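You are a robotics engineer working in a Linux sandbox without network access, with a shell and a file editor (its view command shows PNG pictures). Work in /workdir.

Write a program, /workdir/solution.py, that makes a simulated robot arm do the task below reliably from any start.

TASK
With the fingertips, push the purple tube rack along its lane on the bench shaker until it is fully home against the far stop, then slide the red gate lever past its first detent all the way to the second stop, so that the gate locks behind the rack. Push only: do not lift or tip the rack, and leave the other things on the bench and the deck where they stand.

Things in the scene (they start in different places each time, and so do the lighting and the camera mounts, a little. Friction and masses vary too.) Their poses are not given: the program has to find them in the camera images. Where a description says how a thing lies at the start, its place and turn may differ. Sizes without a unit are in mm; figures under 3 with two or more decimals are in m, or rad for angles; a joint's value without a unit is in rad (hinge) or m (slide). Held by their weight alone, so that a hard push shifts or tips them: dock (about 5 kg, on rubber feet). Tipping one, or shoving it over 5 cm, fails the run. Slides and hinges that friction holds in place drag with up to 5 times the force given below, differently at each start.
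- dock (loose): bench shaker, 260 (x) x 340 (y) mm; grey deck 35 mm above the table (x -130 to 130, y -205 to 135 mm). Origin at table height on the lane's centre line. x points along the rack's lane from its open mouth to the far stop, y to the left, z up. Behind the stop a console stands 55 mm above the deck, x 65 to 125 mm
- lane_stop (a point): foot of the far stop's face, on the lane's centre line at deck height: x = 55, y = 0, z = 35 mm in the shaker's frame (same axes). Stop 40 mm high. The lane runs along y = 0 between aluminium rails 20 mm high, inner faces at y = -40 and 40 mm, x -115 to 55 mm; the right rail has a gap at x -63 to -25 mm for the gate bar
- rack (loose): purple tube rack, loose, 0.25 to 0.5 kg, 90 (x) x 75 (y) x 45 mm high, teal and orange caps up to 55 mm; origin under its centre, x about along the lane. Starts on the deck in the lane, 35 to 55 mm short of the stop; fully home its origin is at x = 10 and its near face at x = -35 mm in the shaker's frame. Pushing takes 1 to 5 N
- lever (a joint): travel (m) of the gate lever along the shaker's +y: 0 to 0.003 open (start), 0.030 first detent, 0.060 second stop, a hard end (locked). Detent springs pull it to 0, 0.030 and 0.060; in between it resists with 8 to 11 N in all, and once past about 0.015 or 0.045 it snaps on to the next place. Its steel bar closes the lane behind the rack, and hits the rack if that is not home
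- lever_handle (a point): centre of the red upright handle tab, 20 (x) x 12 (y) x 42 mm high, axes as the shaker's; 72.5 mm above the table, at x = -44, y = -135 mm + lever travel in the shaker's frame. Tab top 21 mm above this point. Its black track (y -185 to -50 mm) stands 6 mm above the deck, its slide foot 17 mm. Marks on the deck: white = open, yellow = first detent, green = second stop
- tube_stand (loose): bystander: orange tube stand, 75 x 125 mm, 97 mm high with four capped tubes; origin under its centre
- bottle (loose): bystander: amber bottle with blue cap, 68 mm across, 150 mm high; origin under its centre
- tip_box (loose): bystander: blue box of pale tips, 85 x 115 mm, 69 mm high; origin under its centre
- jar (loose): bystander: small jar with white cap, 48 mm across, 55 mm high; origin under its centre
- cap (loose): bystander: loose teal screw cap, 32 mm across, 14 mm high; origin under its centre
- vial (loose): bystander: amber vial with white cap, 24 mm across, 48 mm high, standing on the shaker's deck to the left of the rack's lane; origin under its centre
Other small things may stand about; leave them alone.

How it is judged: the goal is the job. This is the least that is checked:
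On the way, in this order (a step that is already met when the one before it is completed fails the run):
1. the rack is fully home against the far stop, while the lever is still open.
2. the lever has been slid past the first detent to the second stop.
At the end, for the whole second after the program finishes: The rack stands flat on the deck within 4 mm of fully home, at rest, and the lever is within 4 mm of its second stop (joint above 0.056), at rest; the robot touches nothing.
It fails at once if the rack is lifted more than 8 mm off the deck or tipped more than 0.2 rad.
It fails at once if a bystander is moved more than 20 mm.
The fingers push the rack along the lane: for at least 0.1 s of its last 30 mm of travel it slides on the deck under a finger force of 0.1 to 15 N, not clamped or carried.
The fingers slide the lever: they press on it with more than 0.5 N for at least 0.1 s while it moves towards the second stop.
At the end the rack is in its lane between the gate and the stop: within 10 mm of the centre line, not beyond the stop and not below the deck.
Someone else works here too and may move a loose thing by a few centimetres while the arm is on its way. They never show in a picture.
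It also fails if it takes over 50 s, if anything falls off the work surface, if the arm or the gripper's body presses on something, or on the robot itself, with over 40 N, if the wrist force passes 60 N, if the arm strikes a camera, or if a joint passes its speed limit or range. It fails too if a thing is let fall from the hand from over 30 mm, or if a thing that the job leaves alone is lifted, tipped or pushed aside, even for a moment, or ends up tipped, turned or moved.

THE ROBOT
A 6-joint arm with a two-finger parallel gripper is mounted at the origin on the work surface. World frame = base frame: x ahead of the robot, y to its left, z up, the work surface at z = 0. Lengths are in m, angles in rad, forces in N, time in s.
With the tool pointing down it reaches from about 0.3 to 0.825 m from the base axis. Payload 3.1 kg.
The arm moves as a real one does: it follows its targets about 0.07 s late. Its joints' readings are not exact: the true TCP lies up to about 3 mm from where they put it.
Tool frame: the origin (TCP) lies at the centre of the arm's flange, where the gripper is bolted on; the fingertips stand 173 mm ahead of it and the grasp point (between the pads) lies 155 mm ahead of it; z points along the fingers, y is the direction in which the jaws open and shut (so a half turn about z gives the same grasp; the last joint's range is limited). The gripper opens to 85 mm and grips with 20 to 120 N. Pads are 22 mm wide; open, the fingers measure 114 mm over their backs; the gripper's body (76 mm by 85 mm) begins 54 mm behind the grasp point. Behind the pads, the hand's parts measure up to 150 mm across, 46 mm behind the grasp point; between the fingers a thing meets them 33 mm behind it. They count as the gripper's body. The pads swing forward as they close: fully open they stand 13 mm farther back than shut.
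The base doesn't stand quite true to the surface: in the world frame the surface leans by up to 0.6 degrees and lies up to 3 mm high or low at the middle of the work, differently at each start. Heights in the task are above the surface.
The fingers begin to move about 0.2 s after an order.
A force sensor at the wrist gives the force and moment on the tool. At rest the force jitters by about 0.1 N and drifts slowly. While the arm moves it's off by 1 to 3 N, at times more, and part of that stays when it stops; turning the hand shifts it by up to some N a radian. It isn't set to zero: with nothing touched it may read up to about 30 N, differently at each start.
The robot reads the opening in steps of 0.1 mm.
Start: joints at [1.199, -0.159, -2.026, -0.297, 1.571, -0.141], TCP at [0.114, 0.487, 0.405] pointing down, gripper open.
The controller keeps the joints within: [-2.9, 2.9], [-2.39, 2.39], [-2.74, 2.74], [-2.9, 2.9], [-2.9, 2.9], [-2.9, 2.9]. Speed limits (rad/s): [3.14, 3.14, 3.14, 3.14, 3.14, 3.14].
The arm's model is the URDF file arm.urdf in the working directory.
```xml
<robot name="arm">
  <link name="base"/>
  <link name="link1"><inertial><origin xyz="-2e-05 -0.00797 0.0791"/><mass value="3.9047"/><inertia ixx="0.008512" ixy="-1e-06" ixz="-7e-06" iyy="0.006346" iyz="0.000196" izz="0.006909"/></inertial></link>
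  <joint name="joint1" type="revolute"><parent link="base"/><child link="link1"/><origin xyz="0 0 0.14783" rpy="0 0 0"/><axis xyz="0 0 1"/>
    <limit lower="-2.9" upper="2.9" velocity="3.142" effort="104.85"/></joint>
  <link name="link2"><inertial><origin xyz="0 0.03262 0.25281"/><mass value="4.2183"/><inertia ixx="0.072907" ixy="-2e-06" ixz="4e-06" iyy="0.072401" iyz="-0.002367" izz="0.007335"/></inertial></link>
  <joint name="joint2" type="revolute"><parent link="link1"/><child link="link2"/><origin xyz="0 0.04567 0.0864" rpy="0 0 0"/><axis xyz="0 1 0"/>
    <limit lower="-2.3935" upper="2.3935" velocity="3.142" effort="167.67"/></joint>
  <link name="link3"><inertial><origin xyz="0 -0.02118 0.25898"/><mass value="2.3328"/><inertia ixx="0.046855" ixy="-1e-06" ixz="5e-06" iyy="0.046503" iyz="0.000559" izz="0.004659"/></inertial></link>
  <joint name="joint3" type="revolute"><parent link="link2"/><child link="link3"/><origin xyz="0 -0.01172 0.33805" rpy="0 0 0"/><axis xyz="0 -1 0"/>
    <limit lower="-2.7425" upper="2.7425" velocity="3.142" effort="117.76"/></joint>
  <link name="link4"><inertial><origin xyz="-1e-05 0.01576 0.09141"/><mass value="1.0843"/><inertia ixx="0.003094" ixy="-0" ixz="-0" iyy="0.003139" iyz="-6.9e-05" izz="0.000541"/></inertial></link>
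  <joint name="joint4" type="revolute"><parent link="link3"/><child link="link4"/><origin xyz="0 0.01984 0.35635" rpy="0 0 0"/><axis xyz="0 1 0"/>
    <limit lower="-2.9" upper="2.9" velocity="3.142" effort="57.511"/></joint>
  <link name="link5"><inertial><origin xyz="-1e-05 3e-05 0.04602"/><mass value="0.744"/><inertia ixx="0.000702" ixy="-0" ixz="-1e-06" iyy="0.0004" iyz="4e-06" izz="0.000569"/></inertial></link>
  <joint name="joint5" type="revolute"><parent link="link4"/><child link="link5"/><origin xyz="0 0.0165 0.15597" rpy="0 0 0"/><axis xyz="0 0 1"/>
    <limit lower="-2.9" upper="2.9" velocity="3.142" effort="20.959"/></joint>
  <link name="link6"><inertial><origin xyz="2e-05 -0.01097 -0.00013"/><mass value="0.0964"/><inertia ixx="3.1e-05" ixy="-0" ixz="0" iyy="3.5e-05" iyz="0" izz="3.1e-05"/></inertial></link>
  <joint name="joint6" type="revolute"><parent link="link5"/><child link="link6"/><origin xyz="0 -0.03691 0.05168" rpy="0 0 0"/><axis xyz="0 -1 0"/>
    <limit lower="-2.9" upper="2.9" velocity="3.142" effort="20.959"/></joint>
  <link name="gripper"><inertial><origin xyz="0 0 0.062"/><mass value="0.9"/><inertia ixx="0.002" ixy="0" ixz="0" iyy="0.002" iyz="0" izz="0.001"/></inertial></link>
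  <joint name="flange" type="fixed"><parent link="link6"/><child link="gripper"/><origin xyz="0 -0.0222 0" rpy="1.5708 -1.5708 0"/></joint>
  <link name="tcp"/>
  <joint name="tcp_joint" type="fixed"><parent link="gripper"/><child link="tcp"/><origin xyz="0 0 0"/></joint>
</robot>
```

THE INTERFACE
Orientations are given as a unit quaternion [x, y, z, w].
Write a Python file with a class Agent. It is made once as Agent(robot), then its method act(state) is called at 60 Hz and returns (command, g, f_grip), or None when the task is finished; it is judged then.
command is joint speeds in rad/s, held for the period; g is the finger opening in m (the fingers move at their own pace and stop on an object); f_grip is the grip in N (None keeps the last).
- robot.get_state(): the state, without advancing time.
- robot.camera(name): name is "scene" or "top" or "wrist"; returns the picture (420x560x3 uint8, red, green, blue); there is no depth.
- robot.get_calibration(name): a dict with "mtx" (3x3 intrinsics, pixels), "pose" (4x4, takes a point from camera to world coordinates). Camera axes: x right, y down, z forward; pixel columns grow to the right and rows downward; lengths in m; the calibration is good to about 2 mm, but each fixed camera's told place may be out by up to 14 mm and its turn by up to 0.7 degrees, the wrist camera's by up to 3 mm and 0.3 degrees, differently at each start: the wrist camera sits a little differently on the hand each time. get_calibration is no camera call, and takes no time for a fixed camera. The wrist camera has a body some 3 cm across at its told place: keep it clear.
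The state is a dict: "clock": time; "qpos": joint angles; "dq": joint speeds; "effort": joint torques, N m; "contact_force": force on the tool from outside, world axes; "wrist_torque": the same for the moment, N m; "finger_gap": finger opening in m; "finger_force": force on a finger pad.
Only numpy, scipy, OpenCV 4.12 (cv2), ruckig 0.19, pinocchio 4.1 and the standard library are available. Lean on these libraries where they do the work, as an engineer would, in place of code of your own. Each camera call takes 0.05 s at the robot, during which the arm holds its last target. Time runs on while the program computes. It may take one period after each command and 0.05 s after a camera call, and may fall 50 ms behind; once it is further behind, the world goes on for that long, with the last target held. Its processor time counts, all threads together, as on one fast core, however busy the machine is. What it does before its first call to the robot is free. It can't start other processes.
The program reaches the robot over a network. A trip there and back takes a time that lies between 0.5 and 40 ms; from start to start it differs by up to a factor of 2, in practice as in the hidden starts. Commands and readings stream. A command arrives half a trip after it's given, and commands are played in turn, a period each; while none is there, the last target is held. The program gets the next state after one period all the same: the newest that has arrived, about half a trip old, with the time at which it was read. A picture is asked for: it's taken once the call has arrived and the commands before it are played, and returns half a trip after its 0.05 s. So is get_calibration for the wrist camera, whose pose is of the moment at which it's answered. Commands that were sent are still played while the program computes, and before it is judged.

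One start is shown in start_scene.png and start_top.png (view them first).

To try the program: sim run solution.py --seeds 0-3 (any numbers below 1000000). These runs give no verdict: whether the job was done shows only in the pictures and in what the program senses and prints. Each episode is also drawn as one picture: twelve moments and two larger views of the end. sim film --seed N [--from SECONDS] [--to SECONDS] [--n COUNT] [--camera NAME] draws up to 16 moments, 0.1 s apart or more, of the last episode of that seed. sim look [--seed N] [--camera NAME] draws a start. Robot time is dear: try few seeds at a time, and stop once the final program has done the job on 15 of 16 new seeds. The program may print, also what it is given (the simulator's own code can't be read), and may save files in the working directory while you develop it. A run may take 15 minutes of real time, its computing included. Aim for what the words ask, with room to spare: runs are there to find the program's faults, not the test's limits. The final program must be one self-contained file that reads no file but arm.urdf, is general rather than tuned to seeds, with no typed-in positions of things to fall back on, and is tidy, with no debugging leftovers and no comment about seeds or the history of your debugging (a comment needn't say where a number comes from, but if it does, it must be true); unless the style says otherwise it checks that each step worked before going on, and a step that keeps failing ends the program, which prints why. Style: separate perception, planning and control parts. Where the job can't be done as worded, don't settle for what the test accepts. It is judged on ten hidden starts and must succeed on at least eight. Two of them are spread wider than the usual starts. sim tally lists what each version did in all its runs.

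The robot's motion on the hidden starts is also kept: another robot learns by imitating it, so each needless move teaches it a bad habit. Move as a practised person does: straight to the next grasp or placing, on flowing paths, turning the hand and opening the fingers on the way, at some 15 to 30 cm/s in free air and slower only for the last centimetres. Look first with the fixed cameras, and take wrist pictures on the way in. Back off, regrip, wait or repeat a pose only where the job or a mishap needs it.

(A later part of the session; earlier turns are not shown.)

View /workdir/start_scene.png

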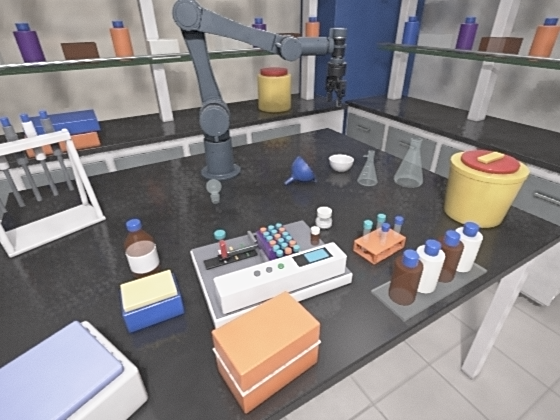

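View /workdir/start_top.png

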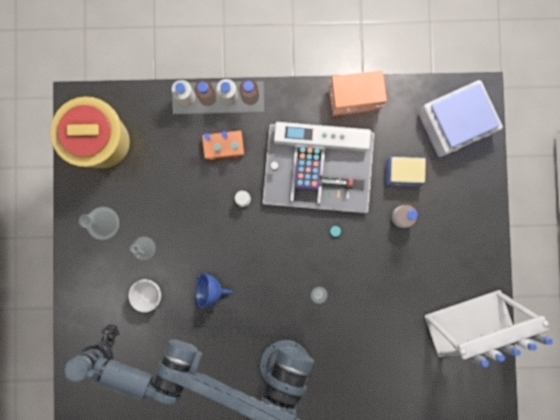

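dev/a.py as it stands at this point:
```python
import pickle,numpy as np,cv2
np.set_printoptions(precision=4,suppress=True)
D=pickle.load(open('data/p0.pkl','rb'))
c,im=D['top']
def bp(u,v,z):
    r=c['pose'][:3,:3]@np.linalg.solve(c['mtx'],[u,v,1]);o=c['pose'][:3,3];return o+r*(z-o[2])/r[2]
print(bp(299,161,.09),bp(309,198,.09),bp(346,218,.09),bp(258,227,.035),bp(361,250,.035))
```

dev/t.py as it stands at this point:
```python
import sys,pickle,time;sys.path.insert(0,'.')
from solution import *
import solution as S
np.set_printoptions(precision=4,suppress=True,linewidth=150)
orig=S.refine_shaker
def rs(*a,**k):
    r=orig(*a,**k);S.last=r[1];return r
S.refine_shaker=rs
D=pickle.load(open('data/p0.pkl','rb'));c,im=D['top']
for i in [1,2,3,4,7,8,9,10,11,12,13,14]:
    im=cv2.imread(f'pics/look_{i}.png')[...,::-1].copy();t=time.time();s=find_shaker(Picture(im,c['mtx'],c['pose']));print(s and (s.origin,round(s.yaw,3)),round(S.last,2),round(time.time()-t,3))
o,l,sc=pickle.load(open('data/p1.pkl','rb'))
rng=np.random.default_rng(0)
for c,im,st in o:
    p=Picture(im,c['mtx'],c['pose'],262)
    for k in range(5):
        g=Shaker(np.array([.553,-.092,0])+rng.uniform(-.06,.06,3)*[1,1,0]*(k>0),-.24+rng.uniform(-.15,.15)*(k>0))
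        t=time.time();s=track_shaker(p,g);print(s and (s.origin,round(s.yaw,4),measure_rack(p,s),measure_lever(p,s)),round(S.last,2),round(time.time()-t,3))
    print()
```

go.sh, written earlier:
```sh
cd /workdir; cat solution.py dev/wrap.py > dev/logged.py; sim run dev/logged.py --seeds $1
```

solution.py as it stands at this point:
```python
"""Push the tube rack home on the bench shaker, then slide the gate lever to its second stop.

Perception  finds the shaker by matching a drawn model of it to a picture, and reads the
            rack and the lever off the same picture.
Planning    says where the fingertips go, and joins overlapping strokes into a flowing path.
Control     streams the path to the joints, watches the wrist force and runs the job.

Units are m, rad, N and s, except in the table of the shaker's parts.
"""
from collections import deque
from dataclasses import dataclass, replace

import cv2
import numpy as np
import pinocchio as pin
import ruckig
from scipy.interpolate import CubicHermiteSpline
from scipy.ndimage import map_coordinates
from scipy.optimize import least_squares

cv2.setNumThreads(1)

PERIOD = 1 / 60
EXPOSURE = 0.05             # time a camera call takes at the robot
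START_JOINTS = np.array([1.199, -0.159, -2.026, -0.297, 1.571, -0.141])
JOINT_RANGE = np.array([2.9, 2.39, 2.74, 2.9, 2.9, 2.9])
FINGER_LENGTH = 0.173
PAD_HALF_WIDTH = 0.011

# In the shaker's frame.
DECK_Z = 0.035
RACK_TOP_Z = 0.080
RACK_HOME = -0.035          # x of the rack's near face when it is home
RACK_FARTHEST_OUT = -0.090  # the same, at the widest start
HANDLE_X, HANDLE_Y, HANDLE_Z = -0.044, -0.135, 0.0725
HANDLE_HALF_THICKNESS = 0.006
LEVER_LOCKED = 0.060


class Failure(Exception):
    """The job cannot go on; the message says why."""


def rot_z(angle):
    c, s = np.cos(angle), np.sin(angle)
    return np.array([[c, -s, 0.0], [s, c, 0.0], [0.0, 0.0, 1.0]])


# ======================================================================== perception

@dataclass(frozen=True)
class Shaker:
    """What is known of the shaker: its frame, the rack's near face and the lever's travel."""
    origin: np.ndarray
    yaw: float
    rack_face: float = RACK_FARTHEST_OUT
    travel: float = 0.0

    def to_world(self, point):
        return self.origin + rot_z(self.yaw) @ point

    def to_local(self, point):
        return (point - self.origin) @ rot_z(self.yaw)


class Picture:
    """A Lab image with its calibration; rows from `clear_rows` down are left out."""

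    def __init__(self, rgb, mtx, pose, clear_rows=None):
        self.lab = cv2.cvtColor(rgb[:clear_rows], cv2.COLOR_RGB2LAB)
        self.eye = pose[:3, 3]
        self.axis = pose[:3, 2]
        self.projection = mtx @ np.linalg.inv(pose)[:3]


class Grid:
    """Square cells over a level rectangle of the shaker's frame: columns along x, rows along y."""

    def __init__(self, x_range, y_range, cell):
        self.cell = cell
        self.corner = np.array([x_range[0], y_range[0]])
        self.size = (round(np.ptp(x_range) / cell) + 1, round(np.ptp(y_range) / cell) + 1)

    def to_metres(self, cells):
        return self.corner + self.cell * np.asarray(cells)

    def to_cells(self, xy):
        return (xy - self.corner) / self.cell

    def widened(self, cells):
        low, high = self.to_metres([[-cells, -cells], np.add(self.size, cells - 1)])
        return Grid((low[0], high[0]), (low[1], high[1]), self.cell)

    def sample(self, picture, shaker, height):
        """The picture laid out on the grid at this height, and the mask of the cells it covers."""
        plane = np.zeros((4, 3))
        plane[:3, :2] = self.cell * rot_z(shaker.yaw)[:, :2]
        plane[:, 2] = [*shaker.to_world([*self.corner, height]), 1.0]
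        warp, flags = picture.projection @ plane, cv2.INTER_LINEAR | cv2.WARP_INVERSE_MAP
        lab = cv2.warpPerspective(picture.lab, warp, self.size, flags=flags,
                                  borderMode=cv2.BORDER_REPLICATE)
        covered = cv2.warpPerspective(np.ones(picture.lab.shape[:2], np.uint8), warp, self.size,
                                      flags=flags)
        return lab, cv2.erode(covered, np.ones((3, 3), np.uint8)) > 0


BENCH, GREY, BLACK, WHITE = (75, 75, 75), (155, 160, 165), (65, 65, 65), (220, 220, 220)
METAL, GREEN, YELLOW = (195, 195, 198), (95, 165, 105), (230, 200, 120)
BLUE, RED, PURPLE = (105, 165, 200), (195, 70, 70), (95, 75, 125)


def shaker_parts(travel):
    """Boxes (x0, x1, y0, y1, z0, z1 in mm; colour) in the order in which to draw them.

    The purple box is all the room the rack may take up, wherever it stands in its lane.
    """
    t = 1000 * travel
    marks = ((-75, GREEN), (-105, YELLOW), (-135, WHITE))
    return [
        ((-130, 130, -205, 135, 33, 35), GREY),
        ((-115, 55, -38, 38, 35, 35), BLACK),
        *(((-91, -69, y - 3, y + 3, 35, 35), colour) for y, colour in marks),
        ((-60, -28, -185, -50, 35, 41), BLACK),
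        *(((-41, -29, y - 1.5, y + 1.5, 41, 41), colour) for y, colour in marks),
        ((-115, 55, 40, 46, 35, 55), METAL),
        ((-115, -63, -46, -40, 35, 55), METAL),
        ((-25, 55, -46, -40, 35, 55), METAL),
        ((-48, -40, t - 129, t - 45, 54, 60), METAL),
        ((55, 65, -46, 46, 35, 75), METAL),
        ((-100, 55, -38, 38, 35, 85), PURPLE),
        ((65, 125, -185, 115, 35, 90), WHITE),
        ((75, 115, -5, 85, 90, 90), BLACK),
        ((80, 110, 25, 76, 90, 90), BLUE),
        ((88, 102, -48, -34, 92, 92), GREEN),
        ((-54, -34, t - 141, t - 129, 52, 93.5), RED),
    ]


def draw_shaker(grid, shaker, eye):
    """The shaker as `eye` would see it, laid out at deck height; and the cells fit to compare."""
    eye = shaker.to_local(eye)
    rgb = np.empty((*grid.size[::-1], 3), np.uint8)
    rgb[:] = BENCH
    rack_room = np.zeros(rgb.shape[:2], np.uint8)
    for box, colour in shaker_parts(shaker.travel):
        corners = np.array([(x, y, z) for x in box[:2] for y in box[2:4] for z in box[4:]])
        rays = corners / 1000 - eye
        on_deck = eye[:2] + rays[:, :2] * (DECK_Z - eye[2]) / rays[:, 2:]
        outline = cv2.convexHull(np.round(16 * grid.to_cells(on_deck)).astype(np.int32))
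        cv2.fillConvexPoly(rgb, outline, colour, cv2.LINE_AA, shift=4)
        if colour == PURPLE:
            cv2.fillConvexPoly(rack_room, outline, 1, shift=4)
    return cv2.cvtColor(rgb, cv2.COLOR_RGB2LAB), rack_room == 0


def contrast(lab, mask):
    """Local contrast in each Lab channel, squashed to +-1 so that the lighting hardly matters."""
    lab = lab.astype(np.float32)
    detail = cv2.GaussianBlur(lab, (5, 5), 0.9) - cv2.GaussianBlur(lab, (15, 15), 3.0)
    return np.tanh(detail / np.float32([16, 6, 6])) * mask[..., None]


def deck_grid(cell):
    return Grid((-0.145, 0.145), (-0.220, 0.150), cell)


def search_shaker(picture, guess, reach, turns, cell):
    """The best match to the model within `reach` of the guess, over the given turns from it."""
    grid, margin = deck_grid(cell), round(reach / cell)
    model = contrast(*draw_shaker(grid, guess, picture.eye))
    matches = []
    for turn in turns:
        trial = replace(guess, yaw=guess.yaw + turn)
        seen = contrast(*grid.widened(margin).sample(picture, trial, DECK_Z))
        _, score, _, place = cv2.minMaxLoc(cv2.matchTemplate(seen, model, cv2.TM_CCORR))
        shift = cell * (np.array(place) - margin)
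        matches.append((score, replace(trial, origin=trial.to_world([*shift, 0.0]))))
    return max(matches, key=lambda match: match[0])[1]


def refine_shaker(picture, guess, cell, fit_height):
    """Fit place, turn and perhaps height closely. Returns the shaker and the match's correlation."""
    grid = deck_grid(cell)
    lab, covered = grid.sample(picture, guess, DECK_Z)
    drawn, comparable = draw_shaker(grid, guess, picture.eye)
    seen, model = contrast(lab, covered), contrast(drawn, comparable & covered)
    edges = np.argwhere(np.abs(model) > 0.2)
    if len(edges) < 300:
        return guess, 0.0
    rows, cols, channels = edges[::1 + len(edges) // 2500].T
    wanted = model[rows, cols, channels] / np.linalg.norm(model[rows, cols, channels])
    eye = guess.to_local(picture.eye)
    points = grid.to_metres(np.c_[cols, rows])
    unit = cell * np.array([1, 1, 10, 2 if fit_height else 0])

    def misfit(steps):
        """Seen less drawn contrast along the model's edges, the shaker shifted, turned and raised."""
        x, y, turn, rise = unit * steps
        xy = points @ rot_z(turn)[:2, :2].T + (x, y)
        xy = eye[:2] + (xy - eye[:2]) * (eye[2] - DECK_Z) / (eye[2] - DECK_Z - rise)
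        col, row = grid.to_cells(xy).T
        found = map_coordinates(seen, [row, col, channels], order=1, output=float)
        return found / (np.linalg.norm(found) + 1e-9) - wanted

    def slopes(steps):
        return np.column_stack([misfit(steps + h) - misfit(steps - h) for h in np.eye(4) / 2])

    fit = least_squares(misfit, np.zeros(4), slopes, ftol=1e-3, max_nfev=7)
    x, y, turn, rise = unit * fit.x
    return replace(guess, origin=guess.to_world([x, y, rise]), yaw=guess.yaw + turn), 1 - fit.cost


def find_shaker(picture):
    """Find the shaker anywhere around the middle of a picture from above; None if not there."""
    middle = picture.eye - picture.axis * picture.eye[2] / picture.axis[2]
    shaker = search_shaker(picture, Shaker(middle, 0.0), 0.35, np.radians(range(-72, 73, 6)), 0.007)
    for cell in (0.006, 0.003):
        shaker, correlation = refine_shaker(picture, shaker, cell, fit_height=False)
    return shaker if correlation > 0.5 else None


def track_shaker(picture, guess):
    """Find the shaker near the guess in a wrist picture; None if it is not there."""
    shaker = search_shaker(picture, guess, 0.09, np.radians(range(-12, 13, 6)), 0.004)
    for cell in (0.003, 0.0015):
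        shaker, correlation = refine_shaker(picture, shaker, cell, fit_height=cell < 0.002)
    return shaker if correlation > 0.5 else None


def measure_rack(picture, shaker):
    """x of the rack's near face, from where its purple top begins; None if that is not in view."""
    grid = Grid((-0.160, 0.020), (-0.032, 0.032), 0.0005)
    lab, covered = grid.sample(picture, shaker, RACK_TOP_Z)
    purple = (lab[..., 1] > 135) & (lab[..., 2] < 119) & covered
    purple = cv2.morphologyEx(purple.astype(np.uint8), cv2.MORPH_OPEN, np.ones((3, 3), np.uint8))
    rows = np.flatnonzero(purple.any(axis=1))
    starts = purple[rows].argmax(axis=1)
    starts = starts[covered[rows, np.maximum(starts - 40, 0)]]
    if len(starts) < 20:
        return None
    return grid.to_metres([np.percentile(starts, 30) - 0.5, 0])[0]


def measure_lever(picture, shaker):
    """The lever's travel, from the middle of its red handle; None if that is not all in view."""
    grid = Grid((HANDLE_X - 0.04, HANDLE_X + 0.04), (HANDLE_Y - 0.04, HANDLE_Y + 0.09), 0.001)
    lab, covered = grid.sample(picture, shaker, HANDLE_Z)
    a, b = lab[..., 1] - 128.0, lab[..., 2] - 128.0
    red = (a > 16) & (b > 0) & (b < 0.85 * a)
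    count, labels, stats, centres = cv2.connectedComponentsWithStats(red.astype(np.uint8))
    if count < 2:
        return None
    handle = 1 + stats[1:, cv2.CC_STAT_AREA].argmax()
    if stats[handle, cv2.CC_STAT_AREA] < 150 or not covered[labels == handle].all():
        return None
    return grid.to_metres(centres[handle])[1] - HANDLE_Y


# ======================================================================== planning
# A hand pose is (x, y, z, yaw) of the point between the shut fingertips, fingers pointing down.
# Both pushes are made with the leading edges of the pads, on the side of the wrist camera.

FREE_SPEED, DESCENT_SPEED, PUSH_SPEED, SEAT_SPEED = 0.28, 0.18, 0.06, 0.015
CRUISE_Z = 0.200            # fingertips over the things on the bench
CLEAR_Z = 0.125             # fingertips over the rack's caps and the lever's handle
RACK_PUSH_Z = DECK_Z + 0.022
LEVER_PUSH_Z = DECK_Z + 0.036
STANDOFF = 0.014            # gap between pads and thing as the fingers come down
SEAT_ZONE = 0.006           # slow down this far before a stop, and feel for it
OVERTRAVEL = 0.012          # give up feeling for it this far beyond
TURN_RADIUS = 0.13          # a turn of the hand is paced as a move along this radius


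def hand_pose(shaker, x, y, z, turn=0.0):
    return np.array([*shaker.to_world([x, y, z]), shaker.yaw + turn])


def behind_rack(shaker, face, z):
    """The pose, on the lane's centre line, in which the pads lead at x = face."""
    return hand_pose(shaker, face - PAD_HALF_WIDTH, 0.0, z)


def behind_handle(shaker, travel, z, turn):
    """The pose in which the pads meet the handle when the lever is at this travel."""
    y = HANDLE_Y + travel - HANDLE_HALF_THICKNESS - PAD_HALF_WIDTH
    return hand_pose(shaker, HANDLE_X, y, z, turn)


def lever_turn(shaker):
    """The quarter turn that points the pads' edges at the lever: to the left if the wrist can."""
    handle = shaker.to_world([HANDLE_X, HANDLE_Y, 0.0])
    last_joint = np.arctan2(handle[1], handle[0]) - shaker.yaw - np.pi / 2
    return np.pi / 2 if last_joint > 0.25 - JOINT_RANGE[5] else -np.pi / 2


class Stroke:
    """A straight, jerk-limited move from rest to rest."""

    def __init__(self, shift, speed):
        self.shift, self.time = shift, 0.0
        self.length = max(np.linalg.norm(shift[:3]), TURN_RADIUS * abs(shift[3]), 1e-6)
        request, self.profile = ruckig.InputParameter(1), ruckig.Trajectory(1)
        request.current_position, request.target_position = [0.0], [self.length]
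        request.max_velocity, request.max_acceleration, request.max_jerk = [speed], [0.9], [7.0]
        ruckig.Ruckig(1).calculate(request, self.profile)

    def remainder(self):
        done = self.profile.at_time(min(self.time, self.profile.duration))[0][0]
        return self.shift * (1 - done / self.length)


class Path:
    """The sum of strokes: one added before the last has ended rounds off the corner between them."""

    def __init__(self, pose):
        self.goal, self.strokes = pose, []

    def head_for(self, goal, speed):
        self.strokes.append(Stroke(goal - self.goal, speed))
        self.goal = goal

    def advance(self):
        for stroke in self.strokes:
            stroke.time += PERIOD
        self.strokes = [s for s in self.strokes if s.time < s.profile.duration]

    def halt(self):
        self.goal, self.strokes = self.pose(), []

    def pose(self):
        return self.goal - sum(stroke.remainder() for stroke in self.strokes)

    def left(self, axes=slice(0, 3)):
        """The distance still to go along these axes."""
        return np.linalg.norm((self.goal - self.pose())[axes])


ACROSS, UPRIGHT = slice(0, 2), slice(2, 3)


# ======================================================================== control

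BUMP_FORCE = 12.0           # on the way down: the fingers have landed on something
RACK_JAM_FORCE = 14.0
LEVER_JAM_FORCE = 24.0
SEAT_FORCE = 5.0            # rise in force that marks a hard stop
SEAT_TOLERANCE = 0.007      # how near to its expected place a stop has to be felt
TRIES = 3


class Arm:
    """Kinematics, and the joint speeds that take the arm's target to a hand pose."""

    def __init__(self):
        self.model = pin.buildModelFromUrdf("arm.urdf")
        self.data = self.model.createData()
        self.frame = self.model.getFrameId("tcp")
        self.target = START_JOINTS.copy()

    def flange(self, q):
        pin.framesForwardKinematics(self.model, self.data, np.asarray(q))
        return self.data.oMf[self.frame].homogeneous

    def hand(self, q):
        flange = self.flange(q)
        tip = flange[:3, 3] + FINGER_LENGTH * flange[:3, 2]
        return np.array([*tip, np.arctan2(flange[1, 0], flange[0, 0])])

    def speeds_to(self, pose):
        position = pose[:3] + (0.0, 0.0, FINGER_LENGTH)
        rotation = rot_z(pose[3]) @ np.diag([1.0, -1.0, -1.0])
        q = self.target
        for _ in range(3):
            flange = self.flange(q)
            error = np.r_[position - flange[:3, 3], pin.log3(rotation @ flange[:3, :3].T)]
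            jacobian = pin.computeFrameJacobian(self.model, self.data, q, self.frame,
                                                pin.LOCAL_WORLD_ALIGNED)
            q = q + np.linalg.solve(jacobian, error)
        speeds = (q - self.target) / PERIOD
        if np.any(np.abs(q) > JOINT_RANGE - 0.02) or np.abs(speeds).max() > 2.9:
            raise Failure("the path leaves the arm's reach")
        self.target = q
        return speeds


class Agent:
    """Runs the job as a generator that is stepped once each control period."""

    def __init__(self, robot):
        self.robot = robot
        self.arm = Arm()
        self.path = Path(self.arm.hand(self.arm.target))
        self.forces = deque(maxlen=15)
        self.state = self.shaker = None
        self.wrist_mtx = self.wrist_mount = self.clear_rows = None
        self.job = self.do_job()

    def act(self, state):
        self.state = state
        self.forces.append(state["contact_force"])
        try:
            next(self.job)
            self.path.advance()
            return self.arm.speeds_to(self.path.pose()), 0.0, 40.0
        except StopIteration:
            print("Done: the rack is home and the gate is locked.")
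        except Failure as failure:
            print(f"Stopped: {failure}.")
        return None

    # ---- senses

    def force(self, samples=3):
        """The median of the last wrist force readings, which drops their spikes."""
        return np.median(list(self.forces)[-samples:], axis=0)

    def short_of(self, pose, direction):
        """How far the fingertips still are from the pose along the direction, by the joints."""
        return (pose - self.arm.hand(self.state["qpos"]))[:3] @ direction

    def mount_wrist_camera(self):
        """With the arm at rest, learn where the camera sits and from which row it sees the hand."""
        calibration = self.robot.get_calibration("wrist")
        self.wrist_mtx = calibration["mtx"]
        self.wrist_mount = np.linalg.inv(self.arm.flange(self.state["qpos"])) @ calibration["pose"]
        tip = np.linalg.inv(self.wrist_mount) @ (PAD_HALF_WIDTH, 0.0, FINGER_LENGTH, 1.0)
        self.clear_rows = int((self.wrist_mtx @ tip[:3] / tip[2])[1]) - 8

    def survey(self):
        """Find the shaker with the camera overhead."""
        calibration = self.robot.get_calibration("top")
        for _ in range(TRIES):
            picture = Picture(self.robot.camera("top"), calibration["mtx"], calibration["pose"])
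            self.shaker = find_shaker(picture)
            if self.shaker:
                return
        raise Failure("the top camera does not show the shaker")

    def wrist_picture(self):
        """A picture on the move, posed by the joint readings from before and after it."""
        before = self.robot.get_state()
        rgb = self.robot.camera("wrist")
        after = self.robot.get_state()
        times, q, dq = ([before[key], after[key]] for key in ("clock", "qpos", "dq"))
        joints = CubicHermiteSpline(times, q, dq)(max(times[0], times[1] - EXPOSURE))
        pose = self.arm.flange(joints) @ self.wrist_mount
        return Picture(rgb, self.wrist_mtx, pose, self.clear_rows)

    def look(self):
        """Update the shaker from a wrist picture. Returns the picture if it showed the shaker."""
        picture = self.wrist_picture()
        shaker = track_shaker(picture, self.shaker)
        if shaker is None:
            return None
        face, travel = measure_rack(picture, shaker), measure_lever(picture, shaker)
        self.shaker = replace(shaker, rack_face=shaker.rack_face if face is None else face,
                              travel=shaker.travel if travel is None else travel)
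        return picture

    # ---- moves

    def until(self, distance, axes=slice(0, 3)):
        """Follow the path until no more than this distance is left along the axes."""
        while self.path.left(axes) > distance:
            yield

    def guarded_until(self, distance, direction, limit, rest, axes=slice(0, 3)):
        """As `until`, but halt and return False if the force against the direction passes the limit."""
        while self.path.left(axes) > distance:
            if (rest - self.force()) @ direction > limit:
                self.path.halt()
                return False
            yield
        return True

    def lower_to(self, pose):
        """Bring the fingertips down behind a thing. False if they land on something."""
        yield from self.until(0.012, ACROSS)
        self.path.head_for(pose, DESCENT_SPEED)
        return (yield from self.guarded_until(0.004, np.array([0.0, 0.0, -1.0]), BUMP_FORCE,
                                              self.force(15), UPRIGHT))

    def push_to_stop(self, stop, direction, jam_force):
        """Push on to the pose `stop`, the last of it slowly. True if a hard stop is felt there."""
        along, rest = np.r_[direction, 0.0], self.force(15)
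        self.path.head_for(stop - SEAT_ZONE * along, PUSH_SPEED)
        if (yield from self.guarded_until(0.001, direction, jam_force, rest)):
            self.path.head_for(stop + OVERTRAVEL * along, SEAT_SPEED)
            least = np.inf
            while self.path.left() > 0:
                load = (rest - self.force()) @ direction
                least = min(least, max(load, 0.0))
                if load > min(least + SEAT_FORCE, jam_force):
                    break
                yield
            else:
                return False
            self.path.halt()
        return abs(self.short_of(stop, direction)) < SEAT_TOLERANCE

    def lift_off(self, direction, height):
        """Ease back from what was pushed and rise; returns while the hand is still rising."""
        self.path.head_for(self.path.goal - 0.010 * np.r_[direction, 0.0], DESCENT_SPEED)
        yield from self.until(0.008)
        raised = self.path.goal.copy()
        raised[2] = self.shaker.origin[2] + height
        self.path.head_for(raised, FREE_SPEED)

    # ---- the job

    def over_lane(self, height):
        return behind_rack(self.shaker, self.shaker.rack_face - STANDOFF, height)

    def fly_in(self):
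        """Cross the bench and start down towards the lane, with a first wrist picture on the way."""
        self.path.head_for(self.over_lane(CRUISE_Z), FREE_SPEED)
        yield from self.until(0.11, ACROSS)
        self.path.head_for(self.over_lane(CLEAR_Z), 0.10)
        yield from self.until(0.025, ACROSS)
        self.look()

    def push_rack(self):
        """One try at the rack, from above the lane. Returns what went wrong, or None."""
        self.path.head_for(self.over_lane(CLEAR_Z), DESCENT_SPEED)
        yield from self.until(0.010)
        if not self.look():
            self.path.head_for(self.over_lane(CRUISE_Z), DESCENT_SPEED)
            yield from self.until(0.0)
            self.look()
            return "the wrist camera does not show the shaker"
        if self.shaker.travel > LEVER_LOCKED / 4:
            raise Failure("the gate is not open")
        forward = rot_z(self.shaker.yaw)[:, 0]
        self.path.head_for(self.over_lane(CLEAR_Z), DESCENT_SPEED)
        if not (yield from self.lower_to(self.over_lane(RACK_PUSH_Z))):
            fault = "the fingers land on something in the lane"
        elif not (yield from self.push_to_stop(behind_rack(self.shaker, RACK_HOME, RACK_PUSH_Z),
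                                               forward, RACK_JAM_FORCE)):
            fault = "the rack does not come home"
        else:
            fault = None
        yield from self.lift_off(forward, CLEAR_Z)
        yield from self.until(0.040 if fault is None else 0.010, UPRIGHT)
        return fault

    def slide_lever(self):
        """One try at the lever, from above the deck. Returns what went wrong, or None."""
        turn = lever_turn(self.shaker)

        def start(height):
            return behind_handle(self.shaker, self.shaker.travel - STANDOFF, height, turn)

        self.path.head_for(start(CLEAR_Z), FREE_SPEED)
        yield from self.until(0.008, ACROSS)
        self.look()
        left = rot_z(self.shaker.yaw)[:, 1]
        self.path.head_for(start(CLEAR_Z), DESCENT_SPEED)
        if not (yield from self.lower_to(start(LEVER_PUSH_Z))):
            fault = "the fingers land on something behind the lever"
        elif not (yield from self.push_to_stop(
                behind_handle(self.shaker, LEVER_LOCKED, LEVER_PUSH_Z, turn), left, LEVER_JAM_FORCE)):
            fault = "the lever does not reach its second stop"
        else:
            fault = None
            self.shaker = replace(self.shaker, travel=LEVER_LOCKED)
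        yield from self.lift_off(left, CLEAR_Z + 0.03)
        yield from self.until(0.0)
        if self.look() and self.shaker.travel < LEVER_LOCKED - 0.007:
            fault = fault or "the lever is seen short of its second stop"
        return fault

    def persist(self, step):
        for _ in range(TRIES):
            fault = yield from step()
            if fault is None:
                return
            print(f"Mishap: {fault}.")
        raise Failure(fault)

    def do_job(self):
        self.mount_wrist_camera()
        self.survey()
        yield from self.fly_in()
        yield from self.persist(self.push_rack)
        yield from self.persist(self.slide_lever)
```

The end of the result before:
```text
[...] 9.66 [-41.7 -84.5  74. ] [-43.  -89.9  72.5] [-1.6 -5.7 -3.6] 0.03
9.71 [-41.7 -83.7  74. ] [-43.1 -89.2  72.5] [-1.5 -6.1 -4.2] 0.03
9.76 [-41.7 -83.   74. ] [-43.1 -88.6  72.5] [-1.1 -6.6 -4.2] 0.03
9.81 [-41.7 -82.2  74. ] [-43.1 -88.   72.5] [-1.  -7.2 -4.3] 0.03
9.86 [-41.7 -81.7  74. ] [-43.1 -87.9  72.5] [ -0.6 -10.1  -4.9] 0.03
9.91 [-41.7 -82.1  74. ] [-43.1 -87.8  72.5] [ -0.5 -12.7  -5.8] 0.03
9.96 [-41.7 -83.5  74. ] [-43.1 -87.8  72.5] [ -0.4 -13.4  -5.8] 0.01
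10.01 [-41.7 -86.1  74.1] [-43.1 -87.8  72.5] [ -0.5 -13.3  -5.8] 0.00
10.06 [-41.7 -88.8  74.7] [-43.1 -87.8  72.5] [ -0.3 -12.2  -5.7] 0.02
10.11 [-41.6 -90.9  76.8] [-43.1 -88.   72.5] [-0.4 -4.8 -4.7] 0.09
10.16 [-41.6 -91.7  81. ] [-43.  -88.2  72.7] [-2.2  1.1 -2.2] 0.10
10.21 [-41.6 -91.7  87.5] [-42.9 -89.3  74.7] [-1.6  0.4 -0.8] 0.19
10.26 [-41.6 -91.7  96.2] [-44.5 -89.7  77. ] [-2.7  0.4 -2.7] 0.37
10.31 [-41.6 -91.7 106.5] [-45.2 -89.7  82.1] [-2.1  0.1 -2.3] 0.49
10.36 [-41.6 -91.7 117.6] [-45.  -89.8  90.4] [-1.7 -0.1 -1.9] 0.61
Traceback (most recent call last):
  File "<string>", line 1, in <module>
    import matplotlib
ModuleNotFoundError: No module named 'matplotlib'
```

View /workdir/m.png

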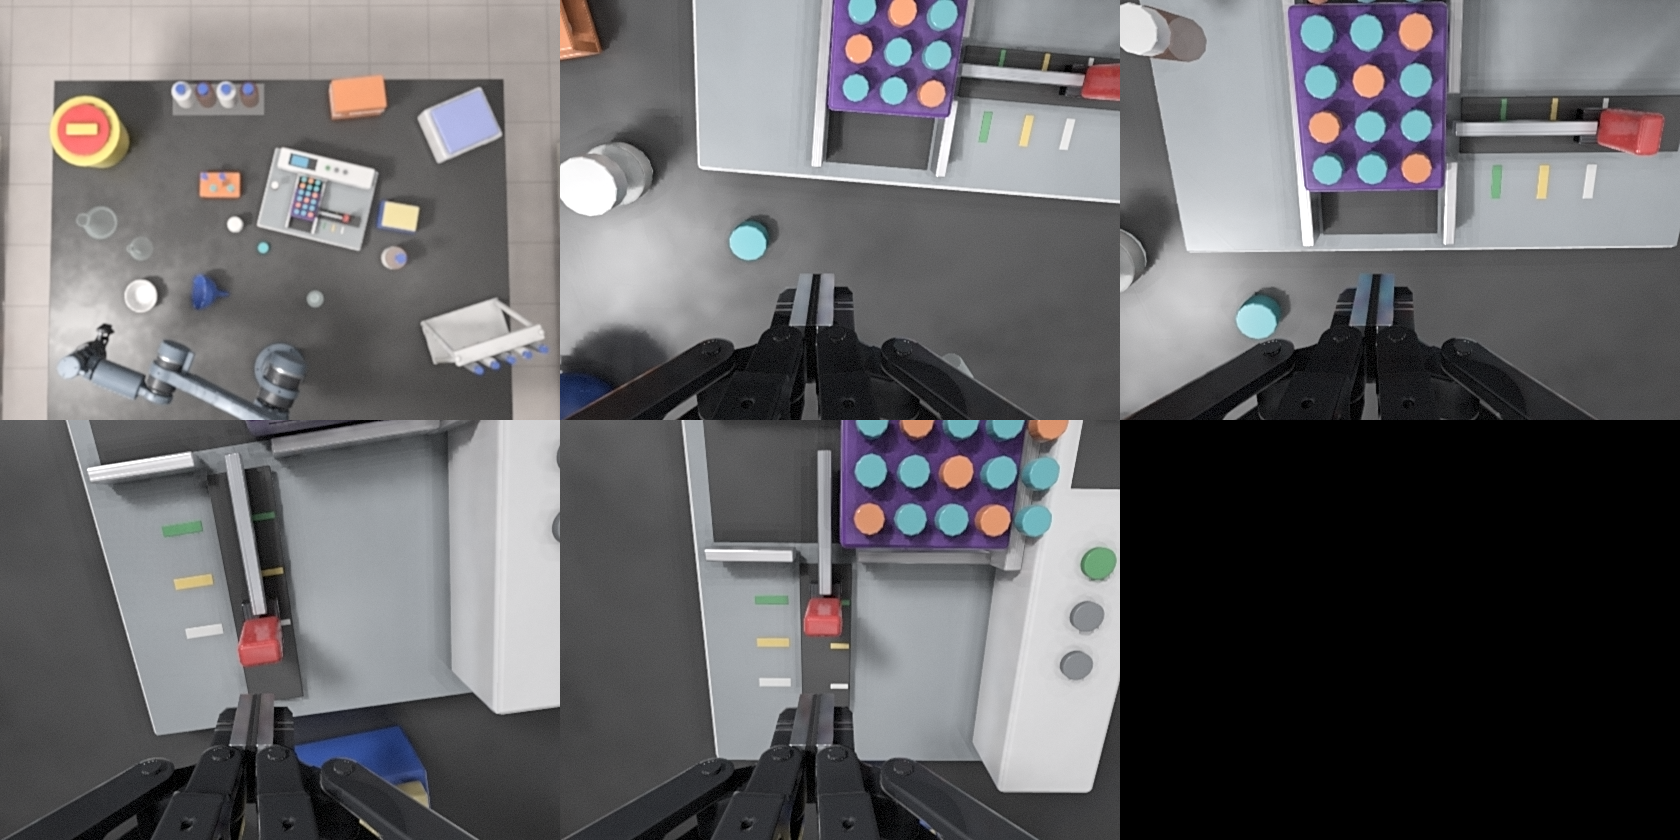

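```bash
cd /workdir; cat > dev/e.py <<'E'
import sys,pickle,time,cProfile,pstats;sys.path.insert(0,'.')
from solution import *
np.set_printoptions(linewidth=200)
o,l,sc=pickle.load(open('data/p1.pkl','rb'))
c,im,st=o[4];p=Picture(im,c['mtx'],c['pose'])
for v,u in [(190,110),(230,80),(265,80),(265,120),(305,90),(305,130),(325,90),(300,180),(350,100),(350,150),(200,300)]:print(v,u,im[v,u],p.lab[v,u])
c,im,st=o[2];p=Picture(im,c['mtx'],c['pose'],262);g=Shaker(np.array([.553,-.092,0]),-.24)
cProfile.run('for i in range(20):track_shaker(p,g)','/tmp/p');pstats.Stats('/tmp/p').sort_stats('tottime').print_stats(9)
E
OMP_NUM_THREADS=1 python dev/e.py
```

```text
190 110 [34 36 54] [ 38 133 116]
230 80 [60 54 72] [ 61 135 118]
265 80 [56 48 62] [ 54 135 120]
265 120 [51 47 63] [ 52 134 119]
305 90 [72 69 83] [ 77 133 120]
305 130 [66 63 80] [ 70 133 118]
325 90 [162 154 176] [166 135 118]
300 180 [80 63 99] [ 76 143 109]
350 100 [189 191 194] [197 128 126]
350 150 [44 46 47] [ 48 127 127]
200 300 [160 165 169] [172 127 125]
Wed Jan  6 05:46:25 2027    /tmp/p

         159354 function calls (159306 primitive calls) in 1.096 seconds

   Ordered by: internal time
   List reduced from 203 to 9 due to restriction <9>

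   ncalls  tottime  percall  cumtime  percall filename:lineno(function)
     2360    0.248    0.000    0.248    0.000 {built-in method scipy.ndimage._nd_image.geometric_transform}
      100    0.224    0.002    0.224    0.002 {matchTemplate}
     2360    0.128    0.000    0.452    0.000 /workdir/solution.py:196(misfit)
      280    0.072    0.000    0.072    0.000 {warpPerspective}
      200    0.053    0.000    0.107    0.001 /workdir/solution.py:156(contrast)
      400    0.052    0.000    0.052    0.000 {GaussianBlur}
     3560    0.033    0.000    0.033    0.000 /workdir/solution.py:87(to_cells)
       60    0.022    0.000    0.046    0.001 /workdir/solution.py:139(draw_shaker)
```

```bash
cd /workdir; python - <<'E'
s=open('solution.py').read()
def rep(a,b):
    global s
    assert s.count(a)==1,a
    s=s.replace(a,b)
rep("len(edges) // 2500","len(edges) // 1400")
rep("    return shaker if correlation > 0.5 else None\n\n\ndef track","    return shaker if correlation > MIN_CORRELATION else None\n\n\ndef track")
rep("    return shaker if correlation > 0.5 else None\n\n\ndef measure","    on_bench = abs(shaker.origin[2]) < 0.018\n    return shaker if on_bench and correlation > MIN_CORRELATION else None\n\n\ndef measure")
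rep("@dataclass(frozen=True)","MIN_CORRELATION = 0.52      # between picture and model, for a match to count\n\n\n@dataclass(frozen=True)")
rep("Grid((-0.160, 0.020)","Grid((-0.170, 0.020)")
rep("    purple = (lab[..., 1] > 135) & (lab[..., 2] < 119) & covered\n","""    neutral = np.median(picture.lab[::8, ::8], axis=(0, 1))
    tint = cv2.blur(lab, (3, 3)) - neutral
    purple = (tint[..., 1] - tint[..., 2] > 9) & (tint[..., 1] > 3) & covered
""")
rep("cv2.MORPH_OPEN, np.ones((3, 3)","cv2.MORPH_OPEN, np.ones((5, 5)")
rep("FREE_SPEED, DESCENT_SPEED, PUSH_SPEED, SEAT_SPEED = 0.28, 0.18, 0.06, 0.015","FREE_SPEED, DESCENT_SPEED, PUSH_SPEED = 0.28, 0.18, 0.07")
rep("CLEAR_Z = 0.125 ","CLEAR_Z = 0.120 ")
rep("STANDOFF = 0.014 ","STANDOFF = 0.012 ")
rep("SEAT_ZONE = 0.006           # slow down this far before a stop, and feel for it\nOVERTRAVEL = 0.012          # give up feeling for it this far beyond\nTURN_RADIUS = 0.13 ","OVERTRAVEL = 0.014          # give up feeling for a stop this far beyond its expected place\nTURN_RADIUS = 0.16 ")
rep("def __init__(self, shift, speed):","def __init__(self, shift, speed, acceleration=0.9, jerk=7.0):")
rep("        request.max_velocity, request.max_acceleration, request.max_jerk = [speed], [0.9], [7.0]\n","        request.max_velocity, request.max_acceleration = [speed], [acceleration]\n        request.max_jerk = [jerk]\n")
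rep("self.goal, self.strokes = pose, []","self.goal, self.strokes, self.velocity = pose, [], np.zeros(4)")
rep('''        for stroke in self.strokes:
            stroke.time += PERIOD
''','''        before = self.pose()
        for stroke in self.strokes:
            stroke.time += PERIOD
        self.velocity = (self.pose() - before) / PERIOD
''')
rep('''        self.goal, self.strokes = self.pose(), []
''','''        """Stop on a touch, and quickly take back the lead that the path has over the arm."""
        lead = self.velocity * ARM_LAG
        self.goal = self.pose() - lead
        self.strokes = [Stroke(-lead, FREE_SPEED, acceleration=5.0, jerk=400.0)]
''')
rep("START_JOINTS =","ARM_LAG = 0.09              # from a command to the arm's getting there\nSTART_JOINTS =")
rep('''RACK_JAM_FORCE = 14.0
LEVER_JAM_FORCE = 24.0
SEAT_FORCE = 5.0            # rise in force that marks a hard stop
SEAT_TOLERANCE = 0.007      # how near to its expected place a stop has to be felt
TRIES = 3
''','''SEAT_FORCE = 5.0            # rise in force that marks a hard stop
SEAT_TOLERANCE = 0.007      # how far before its expected place a stop may be felt
TRIES = 3


@dataclass(frozen=True)
class Push:
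    """How a thing is pushed to its stop."""
    slow_zone: float        # slow down this far before the stop
    seat_speed: float
    jam_force: float


RACK_PUSH = Push(slow_zone=0.005, seat_speed=0.012, jam_force=14.0)
LEVER_PUSH = Push(slow_zone=0.001, seat_speed=0.025, jam_force=36.0)
''')
a=s.index("    def push_to_stop");b=s.index("    def lift_off")
s=s[:a]+'''    def push_to_stop(self, stop, direction, push):
        """Push on to the pose `stop`, the last of it slowly. True if a hard stop is felt there."""
        along, rest = np.r_[direction, 0.0], self.force(15)
        self.path.head_for(stop - push.slow_zone * along, PUSH_SPEED)
        if not (yield from self.guarded_until(0.001, direction, push.jam_force, rest)):
            return self.short_of(stop, direction) < SEAT_TOLERANCE
        self.path.head_for(stop + OVERTRAVEL * along, push.seat_speed)
        least = np.inf
        while self.path.left() > 0:
            load = (rest - self.force()) @ direction
            near = self.short_of(stop, direction) < SEAT_TOLERANCE
            if near:
                least = min(least, (rest - self.force(7)) @ direction)
            if load > min(least + SEAT_FORCE, push.jam_force):
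                self.path.halt()
                return near
            yield
        return False

'''+s[b:]
rep('''        return behind_rack(self.shaker, self.shaker.rack_face - STANDOFF, height)''','''        face = min(self.shaker.rack_face, RACK_FARTHEST_OUT + 0.005)
        return behind_rack(self.shaker, face - STANDOFF, height)''')
rep("forward, RACK_JAM_FORCE","forward, RACK_PUSH");rep("left, LEVER_JAM_FORCE","left, LEVER_PUSH")
rep("yield from self.until(0.008, ACROSS)","yield from self.until(0.003, ACROSS)")
a=s.index("    def persist")
s=s[:a]+'''    def do_job(self):
        self.mount_wrist_camera()
        self.survey()
        yield from self.fly_in()
        for _ in range(TRIES):
            fault = None
            if self.gate_is_open():     # also after a failed slide: the bar may have met the rack
                fault = yield from self.push_rack()
            if fault is None:
                fault = yield from self.slide_lever()
            if fault is None:
                return
            print(f"Mishap: {fault}.")
        raise Failure(fault)
'''
rep('''        if self.shaker.travel > LEVER_LOCKED / 4:
            raise''','''        if not self.gate_is_open():
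            raise''')
rep('''    def over_lane(''','''    def gate_is_open(self):
        return self.shaker.travel < LEVER_LOCKED / 4

    def over_lane(''')
open('solution.py','w').write(s)
E
OMP_NUM_THREADS=1 python dev/t.py | sed 's/np.float64//g' | tail -36|awk 'NR%6==1'; sh dev/go.sh 1-4
```

```text
(array([ 0.5527, -0.0925, -0.0015]), (-0.2472), (-0.07675000000000001), (-0.0002994858611825302)) 0.71 0.044
(array([ 0.5513, -0.0905, -0.006 ]), (-0.2413), None, None) 0.81 0.043
(array([ 0.552 , -0.0918, -0.005 ]), (-0.2395), (-0.07575000000000001), (-0.002017241379310364)) 0.8 0.047
(array([ 0.552 , -0.0929, -0.0028]), (-0.2434), (-0.07525000000000001), None) 0.75 0.043
(array([ 0.5539, -0.089 , -0.0017]), (-0.2449), None, None) 0.61 0.04
None 0.46 0.044
seed 1: ran (10.96 s, 0.21 s of it while the program computed)
  peaks (forces smoothed over 0.04 s; joint_speed as a share of its limit): {'wrist_N': 31.95, 'joint_speed': 0.66}
  printed:
    top o=[469.4 144.9   0. ] yaw=0.224 face=-90.0 tr=0.0 0.8
    look t=1.99 True o=[481.9 121.8  -3. ] yaw=0.225 face=-85.2 tr=0.0 0.81 0.047
    look t=2.59 True o=[481.9 120.9  -6.1] yaw=0.225 face=-85.8 tr=0.0 0.8 0.044
    push 3.21-4.88 True short -1.9
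    look t=6.49 True o=[480.8 119.7  -1.9] yaw=0.234 face=-85.8 tr=-2.2 0.69 0.047
    push 7.04-8.62 True short -3.7
    look t=9.51 True o=[480.9 121.5  -1.7] yaw=0.227 face=-37.3 tr=58.0 0.73 0.045
    Done: the rack is home and the gate is locked.
    data/run_2144635.pkl
seed 2: ran (11.63 s, 0.2 s of it while the program computed)
  peaks (forces smoothed over 0.04 s; joint_speed as a share of its limit): {'wrist_N': 20.18, 'joint_speed': 0.64}
  printed:
    top o=[611.9 -18.1   0. ] yaw=-0.214 face=-90.0 tr=0.0 0.74
    look t=2.61 True o=[595.  -25.5  -6. ] yaw=-0.209 face=-80.3 tr=0.0 0.82 0.049
    look t=3.21 True o=[594.3 -24.7  -8.9] yaw=-0.211 face=-80.8 tr=-3.3 0.8 0.039
    push 3.83-5.54 True short -2.1
    look t=7.16 True o=[595.9 -23.4 -15.1] yaw=-0.206 face=-80.8 tr=-4.6 0.71 0.046
    push 7.70-9.30 True short -1.8
    look t=10.18 True o=[594.6 -25.6 -13.5] yaw=-0.191 face=-34.2 tr=57.4 0.6 0.044
    Done: the rack is home and the gate is locked.
    data/run_2144650.pkl
seed 3: ran (11.27 s, 0.2 s of it while the program computed)
  peaks (forces smoothed over 0.04 s; joint_speed as a share of its limit): {'wrist_N': 32.59, 'joint_speed': 0.66}
  printed:
    top o=[483.9  10.8   0. ] yaw=0.038 face=-90.0 tr=0.0 0.81
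    look t=2.35 True o=[484.4  20.5  -9. ] yaw=0.030 face=-91.3 tr=-2.2 0.81 0.05
    look t=2.96 True o=[483.7  21.3  -9. ] yaw=0.035 face=-91.3 tr=-2.2 0.79 0.044
    push 3.58-5.09 True short 0.7
    look t=6.71 True o=[481.3  22.2 -12.4] yaw=0.043 face=-91.3 tr=-4.0 0.66 0.044
    push 7.26-8.94 True short -4.3
    look t=9.82 True o=[482.4  25.8  -7.8] yaw=0.040 face=-36.8 tr=57.7 0.59 0.045
    Done: the rack is home and the gate is locked.
    data/run_2144635.pkl
seed 4: ran (11.01 s, 0.21 s of it while the program computed)
  peaks (forces smoothed over 0.04 s; joint_speed as a share of its limit): {'wrist_N': 24.36, 'joint_speed': 0.64}
  printed:
    top o=[623.3 143.    0. ] yaw=-0.221 face=-90.0 tr=0.0 0.77
    look t=2.25 True o=[631.5 133.8  -5.5] yaw=-0.207 face=-79.8 tr=0.0 0.79 0.048
    look t=2.86 True o=[631.2 133.3  -9. ] yaw=-0.214 face=-80.3 tr=-3.6 0.78 0.042
    push 3.49-4.99 True short 0.7
    look t=6.61 True o=[629.3 136.8  -5.7] yaw=-0.194 face=-80.3 tr=-2.3 0.61 0.05
    push 7.17-8.67 True short -0.6
    look t=9.55 True o=[631.2 136.5  -2.5] yaw=-0.201 face=-37.3 tr=57.3 0.75 0.045
    Done: the rack is home and the gate is locked.
    data/run_2144634.pkl
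seed 1 drawn, picture: /workdir/pics/film_7_1.png
seed 2 drawn, picture: /workdir/pics/film_7_2.png
seed 3 drawn, picture: /workdir/pics/film_7_3.png
seed 4 drawn, picture: /workdir/pics/film_7_4.png
4 run
```

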